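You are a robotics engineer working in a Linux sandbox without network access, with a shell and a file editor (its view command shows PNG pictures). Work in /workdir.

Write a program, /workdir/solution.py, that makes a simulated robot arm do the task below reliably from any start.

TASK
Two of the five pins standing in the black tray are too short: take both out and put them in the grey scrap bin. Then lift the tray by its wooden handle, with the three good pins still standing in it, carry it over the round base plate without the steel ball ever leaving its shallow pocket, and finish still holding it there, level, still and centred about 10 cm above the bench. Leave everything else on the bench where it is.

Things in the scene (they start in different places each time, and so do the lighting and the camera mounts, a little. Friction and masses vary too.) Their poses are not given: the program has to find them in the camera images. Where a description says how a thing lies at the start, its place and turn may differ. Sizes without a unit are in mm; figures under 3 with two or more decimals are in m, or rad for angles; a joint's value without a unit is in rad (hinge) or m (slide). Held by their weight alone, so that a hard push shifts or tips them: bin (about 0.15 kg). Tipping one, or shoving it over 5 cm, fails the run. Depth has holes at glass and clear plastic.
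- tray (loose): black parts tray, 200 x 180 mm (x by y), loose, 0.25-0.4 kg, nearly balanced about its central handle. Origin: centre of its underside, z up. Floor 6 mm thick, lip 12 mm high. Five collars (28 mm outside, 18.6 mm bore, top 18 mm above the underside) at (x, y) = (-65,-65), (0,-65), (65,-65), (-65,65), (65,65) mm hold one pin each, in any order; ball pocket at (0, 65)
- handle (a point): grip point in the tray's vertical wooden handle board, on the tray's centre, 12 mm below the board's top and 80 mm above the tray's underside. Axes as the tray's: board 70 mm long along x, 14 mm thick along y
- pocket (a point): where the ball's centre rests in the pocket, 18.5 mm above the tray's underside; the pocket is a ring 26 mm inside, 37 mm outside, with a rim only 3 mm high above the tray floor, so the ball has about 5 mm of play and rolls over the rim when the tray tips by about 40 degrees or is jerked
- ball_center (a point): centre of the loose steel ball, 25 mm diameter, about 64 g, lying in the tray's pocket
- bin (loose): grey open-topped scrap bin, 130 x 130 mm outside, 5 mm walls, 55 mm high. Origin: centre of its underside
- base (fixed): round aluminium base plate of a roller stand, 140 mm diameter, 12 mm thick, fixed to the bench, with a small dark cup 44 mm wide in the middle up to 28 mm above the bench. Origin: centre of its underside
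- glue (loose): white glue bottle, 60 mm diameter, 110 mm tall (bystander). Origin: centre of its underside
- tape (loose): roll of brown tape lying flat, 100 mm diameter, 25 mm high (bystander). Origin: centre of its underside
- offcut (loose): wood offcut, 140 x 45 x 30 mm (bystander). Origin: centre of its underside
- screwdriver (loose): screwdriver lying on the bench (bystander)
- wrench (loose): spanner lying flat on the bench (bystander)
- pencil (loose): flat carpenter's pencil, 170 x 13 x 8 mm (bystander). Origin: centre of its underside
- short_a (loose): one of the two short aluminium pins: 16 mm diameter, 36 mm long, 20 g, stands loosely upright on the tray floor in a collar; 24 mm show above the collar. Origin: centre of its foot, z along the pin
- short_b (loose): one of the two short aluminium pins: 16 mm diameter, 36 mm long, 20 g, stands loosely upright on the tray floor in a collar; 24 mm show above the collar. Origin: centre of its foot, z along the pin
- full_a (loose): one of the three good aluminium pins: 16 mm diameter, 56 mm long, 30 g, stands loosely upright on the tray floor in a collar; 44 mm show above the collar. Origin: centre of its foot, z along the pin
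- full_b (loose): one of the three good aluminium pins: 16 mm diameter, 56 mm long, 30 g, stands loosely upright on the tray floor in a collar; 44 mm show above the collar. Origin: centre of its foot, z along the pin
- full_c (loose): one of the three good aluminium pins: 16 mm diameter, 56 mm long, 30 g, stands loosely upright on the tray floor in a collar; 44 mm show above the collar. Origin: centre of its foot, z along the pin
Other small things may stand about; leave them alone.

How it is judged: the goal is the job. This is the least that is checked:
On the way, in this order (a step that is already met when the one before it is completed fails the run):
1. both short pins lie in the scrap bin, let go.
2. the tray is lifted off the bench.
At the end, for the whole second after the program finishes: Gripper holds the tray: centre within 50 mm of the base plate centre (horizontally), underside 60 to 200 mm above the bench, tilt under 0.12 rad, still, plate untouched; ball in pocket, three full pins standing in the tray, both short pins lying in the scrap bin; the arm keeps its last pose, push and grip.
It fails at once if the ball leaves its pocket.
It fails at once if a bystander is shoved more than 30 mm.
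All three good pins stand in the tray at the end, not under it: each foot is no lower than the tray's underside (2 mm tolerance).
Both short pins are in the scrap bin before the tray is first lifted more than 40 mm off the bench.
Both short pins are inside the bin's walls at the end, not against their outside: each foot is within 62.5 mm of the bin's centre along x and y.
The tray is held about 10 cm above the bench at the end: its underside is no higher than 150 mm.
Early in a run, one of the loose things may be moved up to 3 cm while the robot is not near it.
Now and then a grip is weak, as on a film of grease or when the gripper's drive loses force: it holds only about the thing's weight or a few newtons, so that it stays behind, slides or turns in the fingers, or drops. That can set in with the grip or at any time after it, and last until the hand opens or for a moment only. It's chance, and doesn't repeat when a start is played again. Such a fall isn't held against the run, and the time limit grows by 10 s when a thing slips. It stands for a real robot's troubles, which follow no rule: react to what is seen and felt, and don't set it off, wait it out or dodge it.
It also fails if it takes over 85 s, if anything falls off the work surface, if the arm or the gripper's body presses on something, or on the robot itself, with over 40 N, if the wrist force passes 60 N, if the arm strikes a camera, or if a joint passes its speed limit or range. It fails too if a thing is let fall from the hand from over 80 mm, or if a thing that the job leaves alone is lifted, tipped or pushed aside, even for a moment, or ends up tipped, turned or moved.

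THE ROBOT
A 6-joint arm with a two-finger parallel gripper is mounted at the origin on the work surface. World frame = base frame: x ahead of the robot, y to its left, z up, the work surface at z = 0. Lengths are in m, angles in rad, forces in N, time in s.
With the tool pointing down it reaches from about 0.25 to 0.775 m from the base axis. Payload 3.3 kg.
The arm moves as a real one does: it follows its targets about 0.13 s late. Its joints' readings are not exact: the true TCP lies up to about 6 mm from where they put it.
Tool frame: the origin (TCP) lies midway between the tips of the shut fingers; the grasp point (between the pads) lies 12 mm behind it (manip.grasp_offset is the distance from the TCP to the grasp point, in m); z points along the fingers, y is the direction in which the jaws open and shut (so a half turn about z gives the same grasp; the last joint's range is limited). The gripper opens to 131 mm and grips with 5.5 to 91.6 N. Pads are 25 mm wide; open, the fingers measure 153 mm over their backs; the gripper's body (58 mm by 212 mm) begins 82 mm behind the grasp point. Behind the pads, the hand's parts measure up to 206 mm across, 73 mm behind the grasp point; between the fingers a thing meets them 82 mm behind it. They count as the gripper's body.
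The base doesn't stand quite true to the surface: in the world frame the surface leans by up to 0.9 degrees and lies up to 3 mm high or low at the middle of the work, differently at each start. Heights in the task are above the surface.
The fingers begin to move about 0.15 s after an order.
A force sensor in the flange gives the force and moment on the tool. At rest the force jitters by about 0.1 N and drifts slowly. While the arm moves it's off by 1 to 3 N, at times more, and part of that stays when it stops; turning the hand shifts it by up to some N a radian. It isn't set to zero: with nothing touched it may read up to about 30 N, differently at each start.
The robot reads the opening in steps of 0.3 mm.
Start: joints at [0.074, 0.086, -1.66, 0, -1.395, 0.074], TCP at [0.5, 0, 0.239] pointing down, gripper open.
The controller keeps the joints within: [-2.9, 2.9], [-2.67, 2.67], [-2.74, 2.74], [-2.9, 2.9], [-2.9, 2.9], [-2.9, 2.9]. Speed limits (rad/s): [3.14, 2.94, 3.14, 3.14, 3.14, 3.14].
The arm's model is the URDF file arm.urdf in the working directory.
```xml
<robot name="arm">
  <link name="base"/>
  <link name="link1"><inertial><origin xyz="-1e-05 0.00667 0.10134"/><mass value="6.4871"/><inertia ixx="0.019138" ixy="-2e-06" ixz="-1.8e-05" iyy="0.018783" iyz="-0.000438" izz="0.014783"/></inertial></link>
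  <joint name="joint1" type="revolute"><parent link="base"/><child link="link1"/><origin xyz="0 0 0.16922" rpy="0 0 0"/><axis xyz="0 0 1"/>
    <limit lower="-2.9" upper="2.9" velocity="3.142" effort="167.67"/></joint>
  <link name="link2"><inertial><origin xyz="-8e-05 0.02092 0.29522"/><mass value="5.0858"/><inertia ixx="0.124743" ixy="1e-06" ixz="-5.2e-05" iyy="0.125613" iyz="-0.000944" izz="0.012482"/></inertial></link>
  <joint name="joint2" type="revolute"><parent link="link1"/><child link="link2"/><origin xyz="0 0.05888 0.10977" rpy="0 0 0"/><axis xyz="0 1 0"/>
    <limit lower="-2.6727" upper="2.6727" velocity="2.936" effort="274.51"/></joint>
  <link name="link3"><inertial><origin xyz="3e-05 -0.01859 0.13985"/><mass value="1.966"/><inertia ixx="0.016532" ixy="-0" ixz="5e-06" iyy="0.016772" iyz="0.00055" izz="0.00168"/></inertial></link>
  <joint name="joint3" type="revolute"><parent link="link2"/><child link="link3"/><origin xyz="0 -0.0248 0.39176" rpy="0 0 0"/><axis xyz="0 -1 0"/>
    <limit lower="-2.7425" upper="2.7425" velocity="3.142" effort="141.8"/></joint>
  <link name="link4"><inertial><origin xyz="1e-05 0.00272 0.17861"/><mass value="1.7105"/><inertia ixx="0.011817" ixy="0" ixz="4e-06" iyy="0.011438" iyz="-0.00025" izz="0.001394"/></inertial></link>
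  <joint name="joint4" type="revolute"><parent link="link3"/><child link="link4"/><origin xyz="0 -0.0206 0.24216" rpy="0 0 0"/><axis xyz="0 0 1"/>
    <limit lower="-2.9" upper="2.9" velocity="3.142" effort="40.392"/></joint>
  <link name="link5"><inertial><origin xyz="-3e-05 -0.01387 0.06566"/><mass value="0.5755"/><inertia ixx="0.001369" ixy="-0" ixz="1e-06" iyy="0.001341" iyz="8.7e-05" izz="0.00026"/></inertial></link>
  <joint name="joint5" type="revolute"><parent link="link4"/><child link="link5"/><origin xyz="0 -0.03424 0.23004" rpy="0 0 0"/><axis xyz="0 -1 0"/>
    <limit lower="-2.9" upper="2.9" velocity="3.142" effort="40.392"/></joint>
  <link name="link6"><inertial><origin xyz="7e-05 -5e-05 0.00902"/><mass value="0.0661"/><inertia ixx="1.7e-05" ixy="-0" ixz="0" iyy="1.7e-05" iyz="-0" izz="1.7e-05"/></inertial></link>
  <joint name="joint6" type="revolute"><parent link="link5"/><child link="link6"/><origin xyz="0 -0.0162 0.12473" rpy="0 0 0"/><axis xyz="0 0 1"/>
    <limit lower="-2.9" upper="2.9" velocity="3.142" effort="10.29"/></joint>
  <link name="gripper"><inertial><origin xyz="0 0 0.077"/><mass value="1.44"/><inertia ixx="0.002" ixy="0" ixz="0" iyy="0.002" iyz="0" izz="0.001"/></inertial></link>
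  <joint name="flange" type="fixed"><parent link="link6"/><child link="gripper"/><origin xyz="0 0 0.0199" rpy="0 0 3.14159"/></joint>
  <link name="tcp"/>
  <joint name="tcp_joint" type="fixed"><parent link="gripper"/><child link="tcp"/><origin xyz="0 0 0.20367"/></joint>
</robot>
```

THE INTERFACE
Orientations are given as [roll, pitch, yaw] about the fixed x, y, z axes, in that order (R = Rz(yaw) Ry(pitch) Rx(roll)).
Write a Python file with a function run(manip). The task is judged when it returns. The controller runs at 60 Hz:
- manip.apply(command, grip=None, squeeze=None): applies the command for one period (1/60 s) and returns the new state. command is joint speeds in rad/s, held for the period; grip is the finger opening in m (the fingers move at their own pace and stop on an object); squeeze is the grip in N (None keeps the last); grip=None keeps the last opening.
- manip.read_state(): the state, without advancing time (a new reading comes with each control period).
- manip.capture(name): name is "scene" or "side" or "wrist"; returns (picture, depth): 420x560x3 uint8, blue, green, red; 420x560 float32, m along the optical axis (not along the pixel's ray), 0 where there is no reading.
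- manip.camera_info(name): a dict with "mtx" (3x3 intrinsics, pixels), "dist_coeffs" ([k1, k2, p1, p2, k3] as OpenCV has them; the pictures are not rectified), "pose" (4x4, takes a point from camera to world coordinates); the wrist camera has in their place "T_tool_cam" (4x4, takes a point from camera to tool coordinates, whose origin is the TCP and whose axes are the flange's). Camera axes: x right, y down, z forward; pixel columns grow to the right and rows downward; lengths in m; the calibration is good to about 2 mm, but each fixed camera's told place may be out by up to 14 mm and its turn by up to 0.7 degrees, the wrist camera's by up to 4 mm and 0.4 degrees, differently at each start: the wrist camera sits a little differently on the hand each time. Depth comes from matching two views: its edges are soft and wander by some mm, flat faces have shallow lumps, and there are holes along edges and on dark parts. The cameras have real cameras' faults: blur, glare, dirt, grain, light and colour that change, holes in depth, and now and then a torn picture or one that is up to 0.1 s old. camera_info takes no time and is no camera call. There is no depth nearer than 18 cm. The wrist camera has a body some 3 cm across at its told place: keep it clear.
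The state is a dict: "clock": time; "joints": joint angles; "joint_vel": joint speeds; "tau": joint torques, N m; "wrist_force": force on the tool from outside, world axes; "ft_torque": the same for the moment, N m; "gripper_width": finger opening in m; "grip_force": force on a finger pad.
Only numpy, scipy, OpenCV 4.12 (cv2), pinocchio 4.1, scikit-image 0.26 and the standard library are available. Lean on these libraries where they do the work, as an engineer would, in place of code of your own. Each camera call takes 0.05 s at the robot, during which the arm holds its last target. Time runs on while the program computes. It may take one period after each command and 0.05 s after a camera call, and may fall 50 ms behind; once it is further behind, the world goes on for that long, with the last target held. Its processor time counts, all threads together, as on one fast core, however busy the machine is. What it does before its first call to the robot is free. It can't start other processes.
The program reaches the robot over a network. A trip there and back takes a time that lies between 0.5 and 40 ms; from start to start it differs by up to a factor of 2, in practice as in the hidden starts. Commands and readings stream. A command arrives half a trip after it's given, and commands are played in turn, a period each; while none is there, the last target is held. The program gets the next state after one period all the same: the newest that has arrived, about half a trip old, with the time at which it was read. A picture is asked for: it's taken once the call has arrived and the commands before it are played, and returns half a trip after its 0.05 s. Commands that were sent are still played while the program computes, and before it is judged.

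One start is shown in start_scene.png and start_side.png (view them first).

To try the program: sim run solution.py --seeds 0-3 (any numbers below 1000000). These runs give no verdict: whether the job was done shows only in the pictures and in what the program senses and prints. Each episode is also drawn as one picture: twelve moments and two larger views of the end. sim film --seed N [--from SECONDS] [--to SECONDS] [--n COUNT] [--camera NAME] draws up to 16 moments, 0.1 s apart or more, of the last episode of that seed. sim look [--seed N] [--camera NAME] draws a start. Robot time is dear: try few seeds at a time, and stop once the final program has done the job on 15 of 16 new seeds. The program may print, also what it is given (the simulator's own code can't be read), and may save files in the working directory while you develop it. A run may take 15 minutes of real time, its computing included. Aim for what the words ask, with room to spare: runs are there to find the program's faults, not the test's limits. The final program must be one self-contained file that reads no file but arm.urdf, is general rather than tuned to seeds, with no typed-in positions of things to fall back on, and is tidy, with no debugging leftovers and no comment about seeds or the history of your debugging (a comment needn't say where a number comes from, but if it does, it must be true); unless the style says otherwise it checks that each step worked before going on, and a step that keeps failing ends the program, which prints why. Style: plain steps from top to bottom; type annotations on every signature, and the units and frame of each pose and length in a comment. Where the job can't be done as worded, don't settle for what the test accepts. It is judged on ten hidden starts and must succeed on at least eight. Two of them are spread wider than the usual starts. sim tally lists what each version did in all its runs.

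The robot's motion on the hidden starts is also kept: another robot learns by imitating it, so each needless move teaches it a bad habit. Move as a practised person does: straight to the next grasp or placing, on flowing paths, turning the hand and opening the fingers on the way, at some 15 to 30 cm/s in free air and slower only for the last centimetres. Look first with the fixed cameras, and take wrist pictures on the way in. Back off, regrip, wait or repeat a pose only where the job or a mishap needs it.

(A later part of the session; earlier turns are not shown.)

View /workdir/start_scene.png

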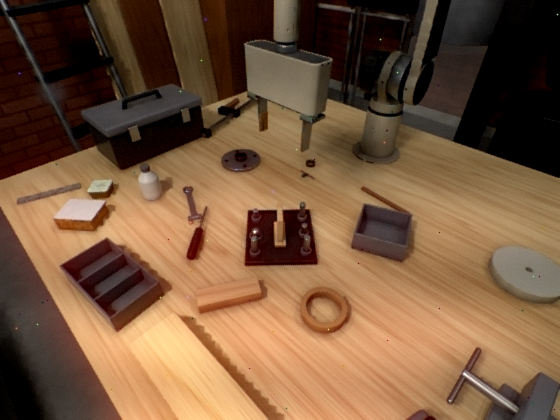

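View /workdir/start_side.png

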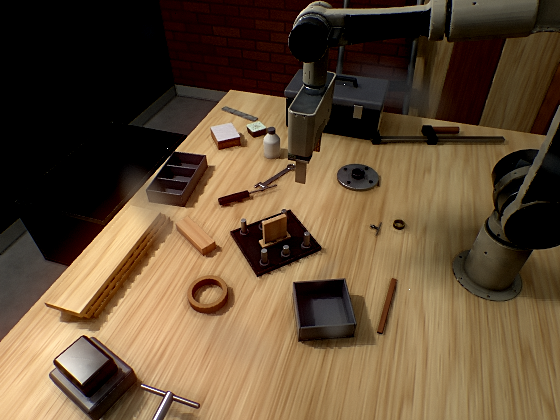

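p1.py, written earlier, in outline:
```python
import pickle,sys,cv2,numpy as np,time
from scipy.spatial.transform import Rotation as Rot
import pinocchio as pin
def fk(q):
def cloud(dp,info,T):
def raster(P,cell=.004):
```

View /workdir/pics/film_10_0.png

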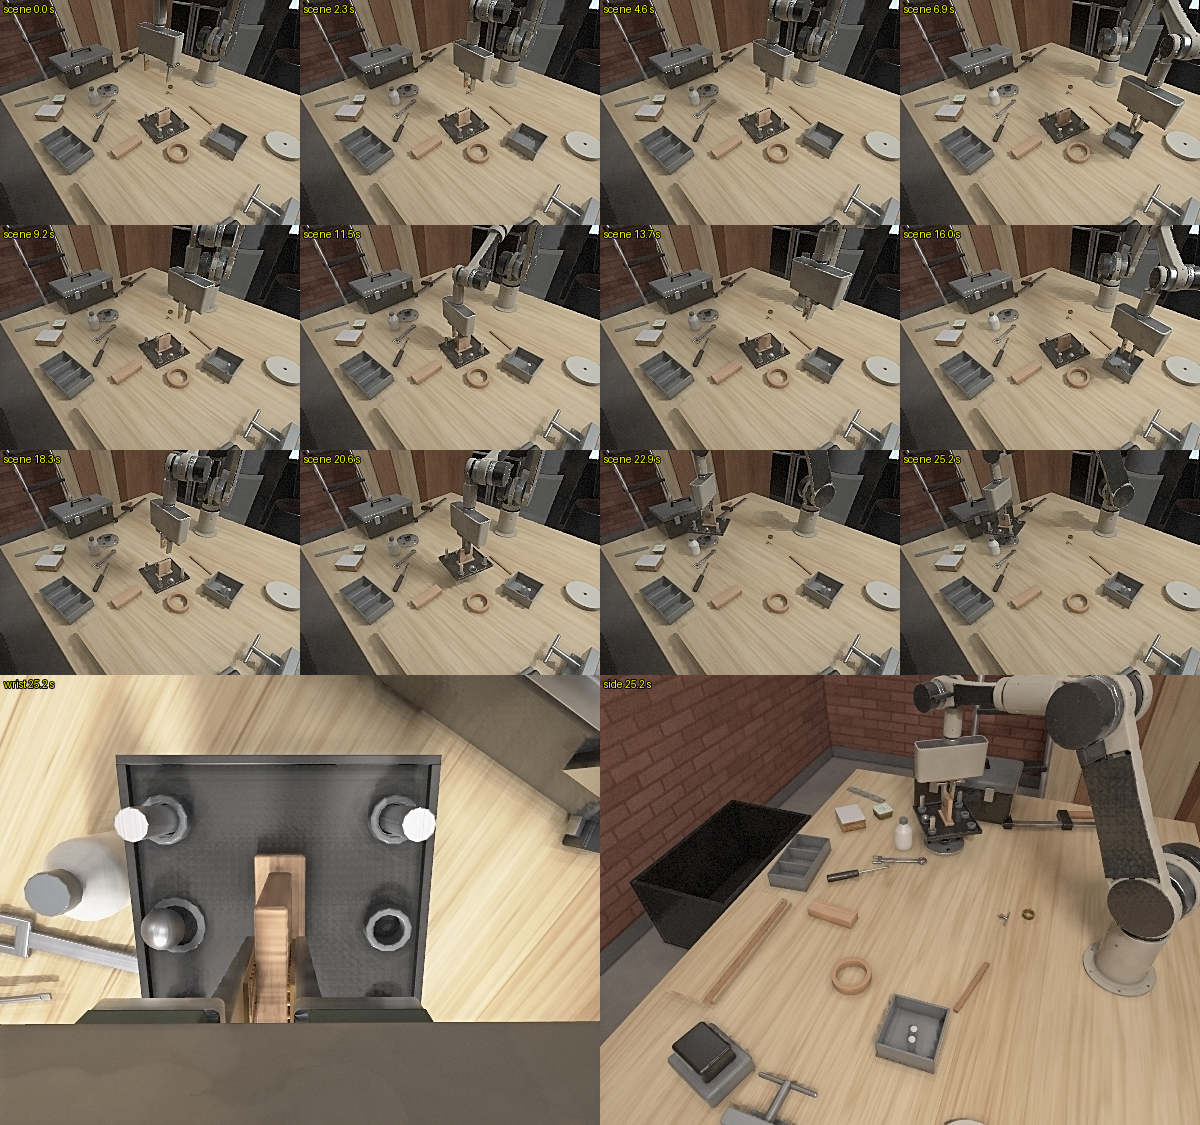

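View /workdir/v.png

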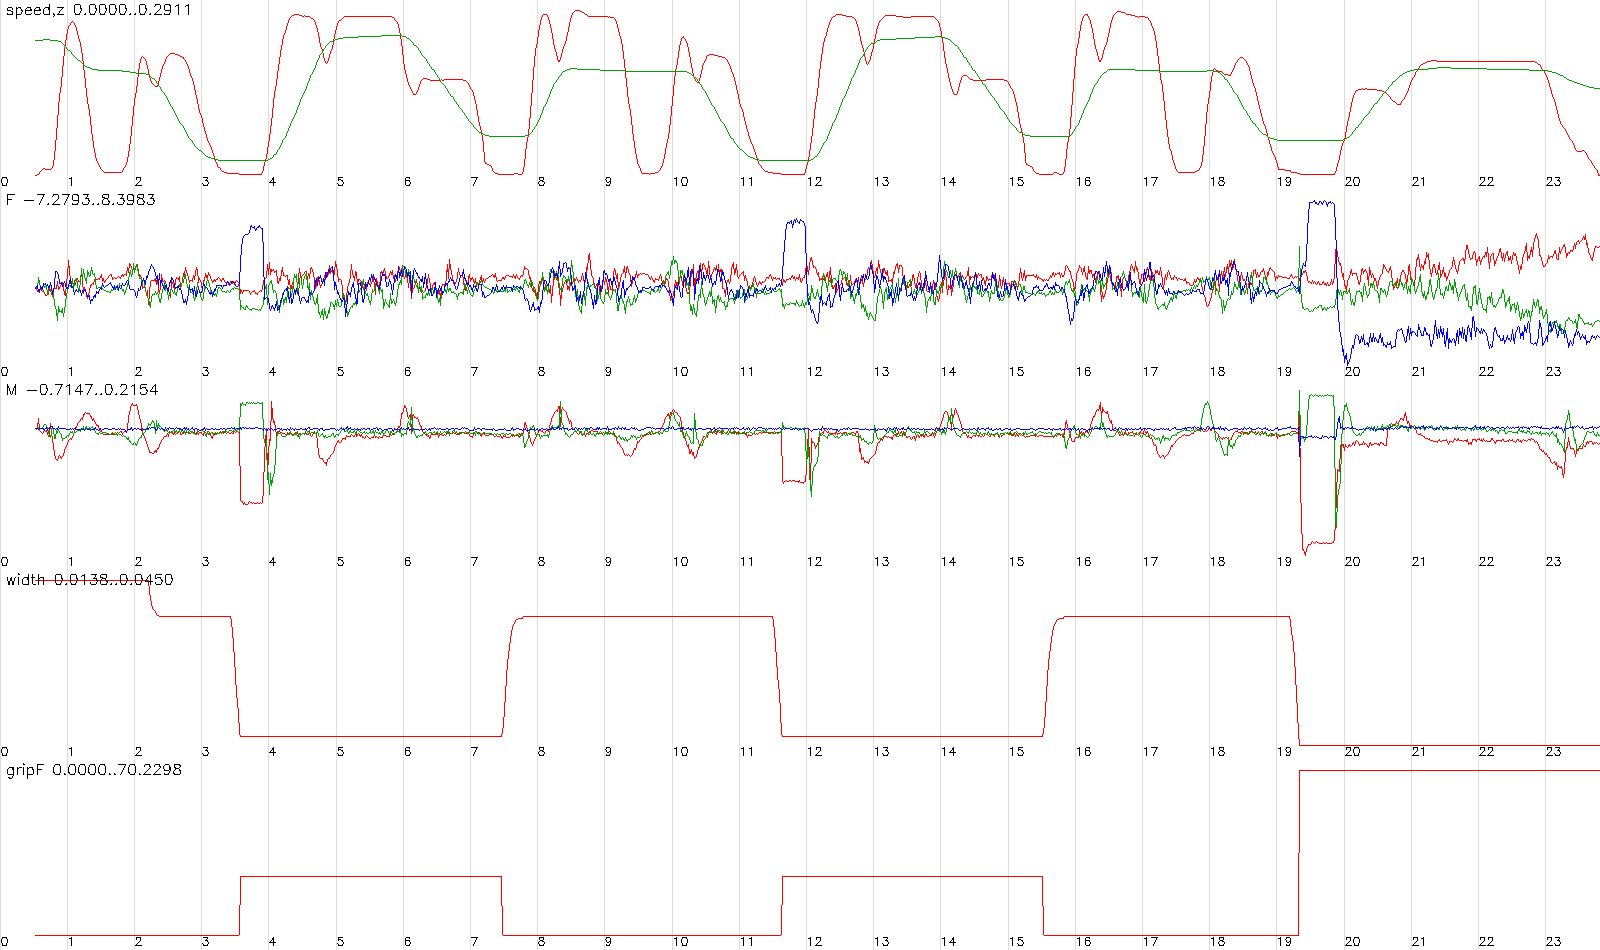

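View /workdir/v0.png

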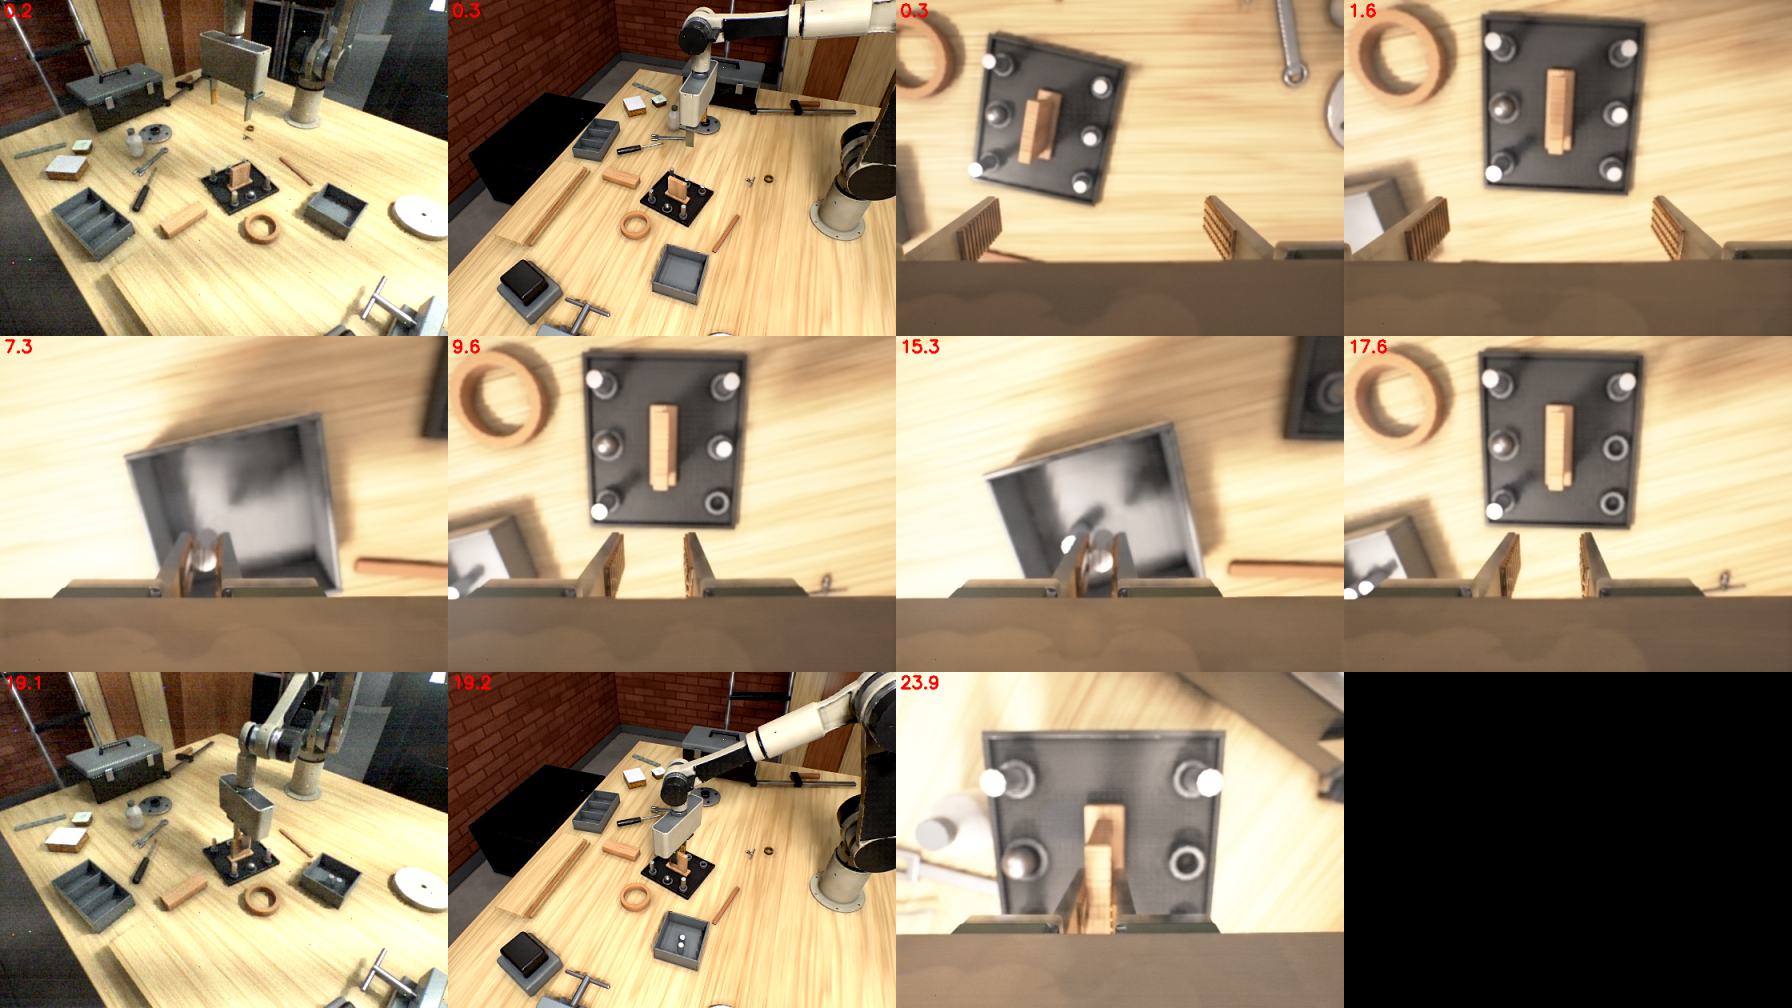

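```bash
cd /workdir; cat > z.py <<'E'
import pickle,sys,numpy as np
from p1 import fk
np.set_printoptions(precision=2,suppress=True,linewidth=200)
d=pickle.load(open(sys.argv[1],'rb'));L=d['log'];q=L[0][3]['joints'].copy();F0=L[0][3]['wrist_force'];M0=L[0][3]['ft_torque']
from scipy.spatial.transform import Rotation as R
for i,(c,g,s,st) in enumerate(L):
    q=q+c/60
    if float(sys.argv[2])<st['clock']<float(sys.argv[3]) and i%2==0:
        A,B=fk(q),fk(st['joints'])
        print('%.2f'%st['clock'],A[:3,3]*1000,(B[:3,3]-A[:3,3])*1000,np.degrees(R.from_matrix(B[:3,:3]@A[:3,:3].T).as_rotvec()),st['wrist_force']-F0,st['ft_torque']-M0,'%.1f'%(st['gripper_width']*1000),'%.3f'%abs(st['joint_vel']).max())
E
python3 z.py rec/214548865.pkl 1.2 1.8; echo; python3 z.py rec/214548865.pkl 2.9 4.35; echo;  python3 z.py rec/214548865.pkl 19 20.3
python3 - <<'E'
import pickle,cv2,numpy as np
o=[]
for f in ('214548865','214547042'):
    S=pickle.load(open(f'/workdir/rec/{f}.pkl','rb'))['shots']
    r=[]
    for n in ('scene','side'):
        a=[cv2.cvtColor(s[2][0],6) for s in S if s[0]==n];r.append(np.dstack([a[0],a[0],a[1]]))
    o.append(np.hstack(r))
cv2.imwrite('/workdir/v.png',cv2.resize(np.vstack(o),None,fx=1.4,fy=1.4))
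E
```

View /workdir/v.png

```text
1.23 [480.26  95.99 184.06] [  4.39 -19.91  12.37] [-0.   -0.02  1.7 ] [ 0.86  0.82 -0.17] [ 0.05 -0.01 -0.01] 131.1 0.653
1.26 [479.96  97.48 183.22] [  3.5  -15.7   10.32] [ 0.   -0.03  1.36] [ 0.05  1.14 -0.21] [ 0.08 -0.01 -0.01] 131.1 0.553
1.29 [479.8   98.25 182.79] [  2.63 -11.76   8.26] [ 0.01 -0.03  1.03] [-0.57  0.48 -0.46] [ 0.08  0.01 -0.  ] 131.1 0.446
1.32 [479.74  98.57 182.61] [ 1.88 -8.37  6.4 ] [ 0.   -0.01  0.74] [-0.27  1.17 -0.69] [ 0.08  0.   -0.01] 131.1 0.343
1.36 [479.72  98.64 182.57] [ 1.3  -5.74  4.89] [-0.    0.    0.51] [ 0.31  2.   -1.06] [ 0.07  0.01 -0.01] 131.1 0.252
1.39 [479.72  98.65 182.56] [ 1.   -3.87  3.79] [-0.01 -0.    0.32] [ 0.39  1.34 -0.82] [ 0.06 -0.   -0.  ] 131.1 0.173
1.43 [479.72  98.65 182.56] [ 0.91 -2.64  3.03] [-0.   -0.02  0.19] [ 0.84  0.71 -0.86] [ 0.03 -0.02  0.  ] 131.1 0.116
1.46 [479.72  98.65 182.56] [ 0.92 -1.9   2.54] [ 0.   -0.05  0.09] [ 0.96  0.04 -0.49] [ 0.02 -0.03 -0.01] 131.1 0.072
1.49 [479.72  98.65 182.56] [ 0.95 -1.5   2.23] [ 0.   -0.06  0.02] [1.01 0.06 0.  ] [-0.02 -0.03 -0.  ] 131.1 0.047
1.52 [479.72  98.65 182.56] [ 0.97 -1.28  2.02] [ 0.01 -0.08 -0.03] [ 0.61 -0.04  0.44] [-0.03 -0.03 -0.01] 131.1 0.029
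1.56 [479.72  98.65 182.56] [ 0.97 -1.16  1.85] [ 0.01 -0.09 -0.06] [ 0.55 -0.22  0.13] [-0.04 -0.03 -0.  ] 131.1 0.016
1.66 [479.72  98.65 182.56] [ 0.85 -0.95  1.45] [ 0.01 -0.09 -0.09] [ 1.29 -0.12  0.34] [-0.03 -0.04 -0.01] 131.1 0.009
1.69 [479.72  98.64 182.56] [ 0.78 -0.86  1.33] [ 0.01 -0.09 -0.09] [ 0.97 -0.15 -0.15] [-0.03 -0.03  0.  ] 131.1 0.008
1.73 [479.67  98.52 182.56] [ 0.76 -0.65  1.23] [ 0.01 -0.09 -0.08] [ 0.92  0.13 -0.07] [-0.03 -0.02 -0.01] 131.1 0.008
1.76 [479.51  98.1  182.56] [ 0.86 -0.15  1.14] [ 0.01 -0.09 -0.07] [ 1.13 -0.23 -0.18] [-0.03 -0.03 -0.  ] 131.1 0.006
1.79 [479.12  97.14 182.55] [1.18 0.89 1.06] [ 0.01 -0.08 -0.06] [ 0.96  0.27 -0.02] [-0.02 -0.03 -0.  ] 131.1 0.005

2.92 [454.21  40.46  32.82] [ 0.12 -1.25 15.89] [-0.   -0.11 -0.12] [ 2.02 -0.29 -0.73] [-0.03 -0.02 -0.  ] 38.1 0.302
2.96 [454.18  40.5   30.63] [ 0.   -1.31 13.79] [-0.   -0.09 -0.13] [0.51 0.03 0.11] [-0.03 -0.02 -0.01] 38.1 0.269
2.99 [454.17  40.53  28.8 ] [-0.03 -1.34 11.88] [-0.01 -0.08 -0.13] [ 0.46 -0.98 -0.42] [-0.02 -0.01 -0.01] 38.1 0.235
3.02 [454.15  40.55  27.35] [ 0.04 -1.34 10.11] [-0.   -0.07 -0.14] [ 0.8  -0.95  0.53] [-0.04 -0.02 -0.01] 38.1 0.203
3.06 [454.14  40.57  26.28] [ 0.15 -1.34  8.44] [-0.   -0.08 -0.14] [ 1.43 -0.05  0.14] [-0.02 -0.04 -0.01] 38.1 0.175
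3.09 [454.13  40.58  25.56] [ 0.29 -1.32  6.85] [-0.   -0.08 -0.15] [0.98 0.97 0.02] [-0.02 -0.02 -0.01] 38.1 0.146
3.12 [454.13  40.59  25.13] [ 0.4  -1.31  5.38] [ 0.   -0.08 -0.15] [ 0.99 -0.03 -0.6 ] [-0.04 -0.03 -0.01] 38.1 0.116
3.16 [454.13  40.59  24.92] [ 0.48 -1.28  4.05] [ 0.   -0.08 -0.15] [ 0.58 -0.52 -0.76] [-0.06 -0.03 -0.  ] 38.1 0.090
3.19 [454.12  40.59  24.84] [ 0.52 -1.18  2.96] [ 0.   -0.08 -0.14] [ 0.88 -0.71 -0.06] [-0.04 -0.03 -0.01] 38.1 0.066
3.23 [454.12  40.59  24.82] [ 0.55 -1.04  2.14] [ 0.   -0.08 -0.13] [ 0.89 -0.72  0.3 ] [-0.03 -0.04 -0.01] 38.1 0.046
3.26 [454.12  40.59  24.82] [ 0.57 -0.89  1.6 ] [ 0.   -0.08 -0.11] [1.05 0.05 0.32] [-0.03 -0.03 -0.01] 38.1 0.029
3.29 [454.12  40.59  24.82] [ 0.62 -0.74  1.28] [ 0.   -0.09 -0.09] [ 0.63 -0.06  0.23] [-0.03 -0.03 -0.  ] 38.1 0.021
3.33 [454.12  40.59  24.82] [ 0.69 -0.6   1.14] [ 0.01 -0.1  -0.08] [ 0.91 -0.34  0.29] [-0.03 -0.02 -0.  ] 38.1 0.013
3.36 [454.12  40.59  24.82] [ 0.76 -0.47  1.08] [ 0.01 -0.11 -0.06] [ 0.53 -0.36  0.25] [-0.02 -0.01 -0.01] 38.1 0.008
3.39 [454.12  40.59  24.82] [ 0.82 -0.35  1.07] [ 0.01 -0.12 -0.05] [ 0.69 -0.21  0.67] [-0.03 -0.02 -0.  ] 38.1 0.008
3.42 [454.12  40.59  24.82] [ 0.85 -0.26  1.06] [ 0.01 -0.12 -0.04] [ 0.63 -0.29  0.41] [-0.03 -0.01 -0.  ] 38.1 0.005
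3.46 [454.12  40.59  24.82] [ 0.86 -0.17  1.05] [ 0.01 -0.13 -0.03] [0.44 0.03 0.66] [-0.03 -0.02 -0.  ] 35.3 0.003
3.49 [454.12  40.59  24.82] [ 0.85 -0.11  1.01] [ 0.01 -0.13 -0.02] [0.41 0.07 0.57] [-0.02 -0.01  0.01] 30.1 0.004
3.52 [454.12  40.59  24.82] [ 0.84 -0.06  0.96] [ 0.01 -0.12 -0.02] [ 0.72 -0.02  0.16] [-0.02 -0.01 -0.  ] 23.6 0.006
3.56 [454.12  40.59  24.82] [ 0.81 -0.03  0.91] [ 0.01 -0.12 -0.01] [ 0.5  -0.13  0.45] [-0.02 -0.02 -0.  ] 16.3 0.009
3.59 [454.12  40.59  24.82] [ 0.79 -0.05  0.88] [ 0.01 -0.11 -0.01] [-0.2  -1.63  3.74] [-0.41  0.13 -0.01] 15.3 0.004
3.62 [454.12  40.59  24.82] [ 0.78 -0.05  0.86] [ 0.01 -0.11 -0.01] [-0.2  -1.83  4.95] [-0.43  0.13  0.  ] 15.3 0.004
3.66 [454.12  40.59  24.86] [ 0.78 -0.05  0.82] [ 0.01 -0.11 -0.01] [-0.16 -2.02  5.11] [-0.43  0.13  0.  ] 15.3 0.003
3.69 [454.13  40.59  24.99] [ 0.78 -0.05  0.69] [ 0.01 -0.11 -0.01] [-0.18 -1.94  5.24] [-0.42  0.14  0.  ] 15.3 0.002
3.73 [454.13  40.59  25.28] [ 0.77 -0.04  0.39] [ 0.01 -0.11 -0.01] [-0.58 -2.    5.81] [-0.42  0.14 -0.  ] 15.3 0.002
3.76 [454.13  40.58  25.83] [ 0.77 -0.03 -0.16] [ 0.01 -0.11 -0.01] [-0.32 -1.95  5.8 ] [-0.42  0.14  0.  ] 15.3 0.006
3.79 [454.14  40.56  26.71] [ 0.76 -0.02 -1.04] [ 0.01 -0.11 -0.01] [-0.16 -1.88  5.9 ] [-0.42  0.14  0.  ] 15.3 0.002
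3.83 [454.16  40.54  27.97] [ 0.75  0.   -2.3 ] [ 0.01 -0.11 -0.01] [-0.61 -1.98  5.81] [-0.42  0.15  0.  ] 15.3 0.003
3.86 [454.18  40.51  29.74] [ 0.73  0.03 -4.07] [ 0.01 -0.11 -0.01] [-0.3  -2.    6.02] [-0.42  0.14 -0.  ] 15.3 0.003
3.89 [454.2   40.47  32.16] [ 0.7   0.07 -6.49] [ 0.01 -0.11 -0.01] [-0.27 -1.81  5.73] [-0.43  0.14 -0.  ] 15.3 0.002
3.92 [454.23  40.42  35.36] [ 0.63  0.12 -9.67] [ 0.01 -0.1  -0.01] [ 0.66 -1.57  3.19] [-0.35 -0.04 -0.01] 15.3 0.019
3.96 [454.27  40.35  39.48] [  0.03   0.14 -13.51] [-0.   -0.02 -0.01] [ 1.02  0.36 -0.88] [-0.   -0.07 -0.01] 15.3 0.106
3.99 [454.33  40.27  44.59] [ -1.19   0.05 -17.74] [-0.02  0.14 -0.  ] [ 1.36  0.22 -0.99] [-0.14 -0.25 -0.  ] 15.3 0.171
4.03 [454.39  40.17  50.69] [ -2.6   -0.03 -22.12] [-0.05  0.32  0.  ] [ 1.33  0.52 -2.11] [-0.07 -0.26 -0.02] 15.3 0.239
4.06 [454.46  40.06  57.74] [ -3.66  -0.02 -26.26] [-0.06  0.45  0.01] [ 1.67  0.09 -1.58] [ 0.08 -0.29 -0.01] 15.3 0.295
4.09 [454.54  39.93  65.6 ] [ -4.15   0.09 -29.91] [-0.06  0.52  0.02] [ 1.55 -0.18 -2.07] [ 0.04 -0.26 -0.01] 15.3 0.349
4.12 [454.63  39.79  74.13] [ -4.18   0.29 -33.04] [-0.05  0.52  0.04] [ 0.63 -1.57 -2.11] [-0.04 -0.02 -0.  ] 15.3 0.400
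4.16 [454.72  39.64  83.1 ] [ -4.01   0.54 -35.68] [-0.04  0.51  0.05] [ 0.89 -2.26 -1.97] [-0.01 -0.03 -0.  ] 15.3 0.450
4.19 [454.82  39.49  92.33] [ -3.74   0.82 -37.77] [-0.02  0.47  0.07] [ 1.48 -1.36 -1.16] [-0.03 -0.03 -0.  ] 15.3 0.497
4.22 [454.92  39.34 101.64] [ -3.47   1.1  -39.26] [-0.01  0.43  0.09] [ 1.24 -1.51 -0.52] [-0.03 -0.05 -0.01] 15.3 0.543
4.26 [455.01  39.19 110.97] [ -3.21   1.38 -40.18] [0.01 0.39 0.11] [ 1.26 -1.32 -0.16] [-0.04 -0.04 -0.01] 15.3 0.576
4.29 [455.11  39.04 120.31] [ -2.96   1.67 -40.65] [0.03 0.36 0.13] [ 0.34  0.06 -0.61] [-0.03 -0.04 -0.01] 15.3 0.597
4.33 [455.21  38.88 129.64] [ -2.71   1.95 -40.82] [0.05 0.32 0.15] [-0.24 -0.05 -0.41] [-0.03 -0.02  0.  ] 15.3 0.612

19.02 [528.45  88.75  59.29] [ 1.34 -2.05  2.02] [-0.08 -0.13 -0.11] [ 1.23 -0.71 -0.2 ] [-0.04 -0.03 -0.01] 38.1 0.032
19.19 [528.45  88.75  59.29] [ 1.16 -0.82  1.27] [-0.02 -0.14 -0.05] [ 0.98 -0.01  0.29] [-0.03 -0.03  0.01] 38.1 0.010
19.23 [528.45  88.75  59.29] [ 1.11 -0.65  1.24] [-0.01 -0.14 -0.04] [ 1.35 -0.07  0.62] [-0.02 -0.04 -0.  ] 35.3 0.006
19.26 [528.45  88.75  59.29] [ 1.05 -0.5   1.2 ] [-0.01 -0.14 -0.03] [ 1.05 -0.    0.16] [-0.02 -0.03  0.  ] 30.1 0.006
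19.29 [528.45  88.75  59.29] [ 0.98 -0.38  1.16] [-0.   -0.13 -0.02] [ 1.03 -0.37 -0.02] [-0.02 -0.03 -0.01] 23.6 0.005
19.32 [528.45  88.75  59.29] [ 0.91 -0.28  1.12] [-0.   -0.13 -0.01] [ 1.23 -0.08 -0.07] [-0.03 -0.02  0.  ] 16.3 0.005
19.36 [528.45  88.75  59.29] [ 0.87 -0.23  1.1 ] [ 0.   -0.13 -0.01] [ 0.93 -0.09  0.93] [-0.33 -0.06 -0.05] 13.8 0.004
19.39 [528.45  88.75  59.29] [ 0.87 -0.22  1.1 ] [-0.   -0.13 -0.  ] [ 1.63 -1.8   2.33] [-0.68 -0.05 -0.05] 13.8 0.003
19.43 [528.45  88.75  59.29] [ 0.87 -0.22  1.1 ] [-0.   -0.13 -0.  ] [ 1.68 -2.03  2.09] [-0.71 -0.06 -0.05] 13.8 0.002
19.46 [528.45  88.75  59.31] [ 0.87 -0.22  1.08] [-0.   -0.12 -0.  ] [ 0.9  -1.95  5.45] [-0.67  0.07 -0.05] 13.8 0.006
19.49 [528.45  88.74  59.34] [ 0.87 -0.23  1.04] [-0.   -0.12 -0.  ] [ 0.69 -2.2   8.15] [-0.66  0.19 -0.05] 13.8 0.003
19.52 [528.45  88.74  59.4 ] [ 0.86 -0.22  0.98] [-0.   -0.12 -0.  ] [ 0.71 -2.16  8.14] [-0.64  0.19 -0.05] 13.8 0.002
19.56 [528.45  88.74  59.52] [ 0.86 -0.22  0.86] [-0.   -0.12 -0.  ] [ 0.61 -1.94  8.35] [-0.65  0.18 -0.05] 13.8 0.003
19.59 [528.46  88.74  59.7 ] [ 0.86 -0.22  0.68] [-0.   -0.12 -0.  ] [ 0.38 -1.91  8.12] [-0.64  0.18 -0.05] 13.8 0.004
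19.62 [528.46  88.73  59.97] [ 0.86 -0.21  0.41] [-0.   -0.12 -0.  ] [ 0.62 -1.85  8.01] [-0.64  0.18 -0.05] 13.8 0.003
19.66 [528.46  88.73  60.35] [ 0.86 -0.21  0.03] [-0.   -0.12 -0.  ] [ 0.34 -1.66  8.18] [-0.65  0.18 -0.06] 13.8 0.004
19.69 [528.47  88.72  60.89] [ 0.85 -0.2  -0.51] [-0.   -0.12 -0.  ] [ 0.67 -1.99  8.18] [-0.64  0.18 -0.05] 13.8 0.004
19.73 [528.48  88.71  61.61] [ 0.84 -0.19 -1.23] [-0.   -0.12 -0.  ] [ 0.5  -1.9   8.22] [-0.65  0.18 -0.05] 13.8 0.002
19.76 [528.49  88.69  62.55] [ 0.83 -0.17 -2.18] [-0.   -0.12 -0.  ] [ 0.58 -1.83  7.81] [-0.65  0.19 -0.05] 13.8 0.005
19.79 [528.5   88.67  63.77] [ 0.82 -0.15 -3.39] [-0.   -0.12 -0.  ] [ 0.34 -1.73  8.25] [-0.65  0.18 -0.05] 13.8 0.002
19.82 [528.51  88.65  65.28] [ 0.8  -0.13 -4.9 ] [-0.   -0.12 -0.  ] [ 0.35 -1.86  8.17] [-0.65  0.18 -0.05] 13.8 0.002
19.86 [528.53  88.62  67.12] [ 0.78 -0.1  -6.74] [-0.   -0.12 -0.  ] [ 1.12 -1.83  7.95] [-0.63  0.07 -0.06] 13.8 0.002
19.89 [528.56  88.58  69.31] [ 0.7  -0.06 -8.92] [-0.   -0.11 -0.  ] [ 4.02 -0.62  3.51] [-0.37 -0.56 -0.04] 13.8 0.015
19.93 [528.58  88.54  71.86] [  0.08  -0.12 -11.38] [-0.02 -0.03 -0.  ] [ 2.3  -0.58 -3.81] [-0.25 -0.33  0.07] 13.8 0.089
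19.96 [528.61  88.49  74.77] [ -1.19  -0.32 -13.82] [-0.06  0.16 -0.  ] [ 1.85 -0.34 -4.78] [-0.08 -0.1   0.01] 13.8 0.149
19.99 [528.65  88.44  78.02] [ -2.76  -0.52 -16.1 ] [-0.09  0.38 -0.  ] [ 1.39 -0.29 -5.83] [-0.09  0.06 -0.01] 13.8 0.184
20.02 [528.68  88.38  81.61] [ -3.85  -0.59 -17.91] [-0.11  0.53 -0.  ] [ 0.31 -0.32 -6.51] [-0.09  0.12  0.01] 13.8 0.181
20.06 [528.73  88.32  85.49] [ -4.14  -0.54 -19.13] [-0.11  0.57  0.  ] [ 0.75 -0.44 -7.28] [-0.11  0.1   0.  ] 13.8 0.184
20.09 [528.77  88.25  89.65] [ -3.8   -0.37 -19.82] [-0.09  0.52  0.01] [ 1.42 -0.89 -6.52] [-0.11  0.05 -0.  ] 13.8 0.195
20.12 [528.82  88.18  94.03] [ -3.11  -0.11 -20.09] [-0.07  0.43  0.02] [ 1.24 -1.04 -5.46] [-0.09 -0.01  0.01] 13.8 0.210
20.16 [528.86  88.1   98.6 ] [ -2.32   0.19 -20.11] [-0.04  0.31  0.02] [ 1.45 -1.59 -5.14] [-0.1  -0.03 -0.  ] 13.8 0.234
20.19 [528.91  88.03 103.32] [ -1.6    0.47 -20.  ] [-0.01  0.21  0.03] [ 1.43 -0.3  -4.36] [-0.07 -0.04 -0.  ] 13.8 0.254
20.23 [528.96  87.95 108.16] [ -1.02   0.72 -19.87] [0.01 0.12 0.04] [ 0.39 -0.16 -5.27] [-0.1  -0.03 -0.01] 13.8 0.266
20.26 [529.02  87.87 113.08] [ -0.6    0.94 -19.76] [0.03 0.06 0.05] [ 1.77 -0.39 -4.59] [-0.09 -0.04 -0.01] 13.8 0.281
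20.29 [529.07  87.79 118.04] [ -0.34   1.12 -19.67] [0.05 0.01 0.06] [ 1.4   0.03 -4.42] [-0.08 -0.02 -0.  ] 13.8 0.293
```

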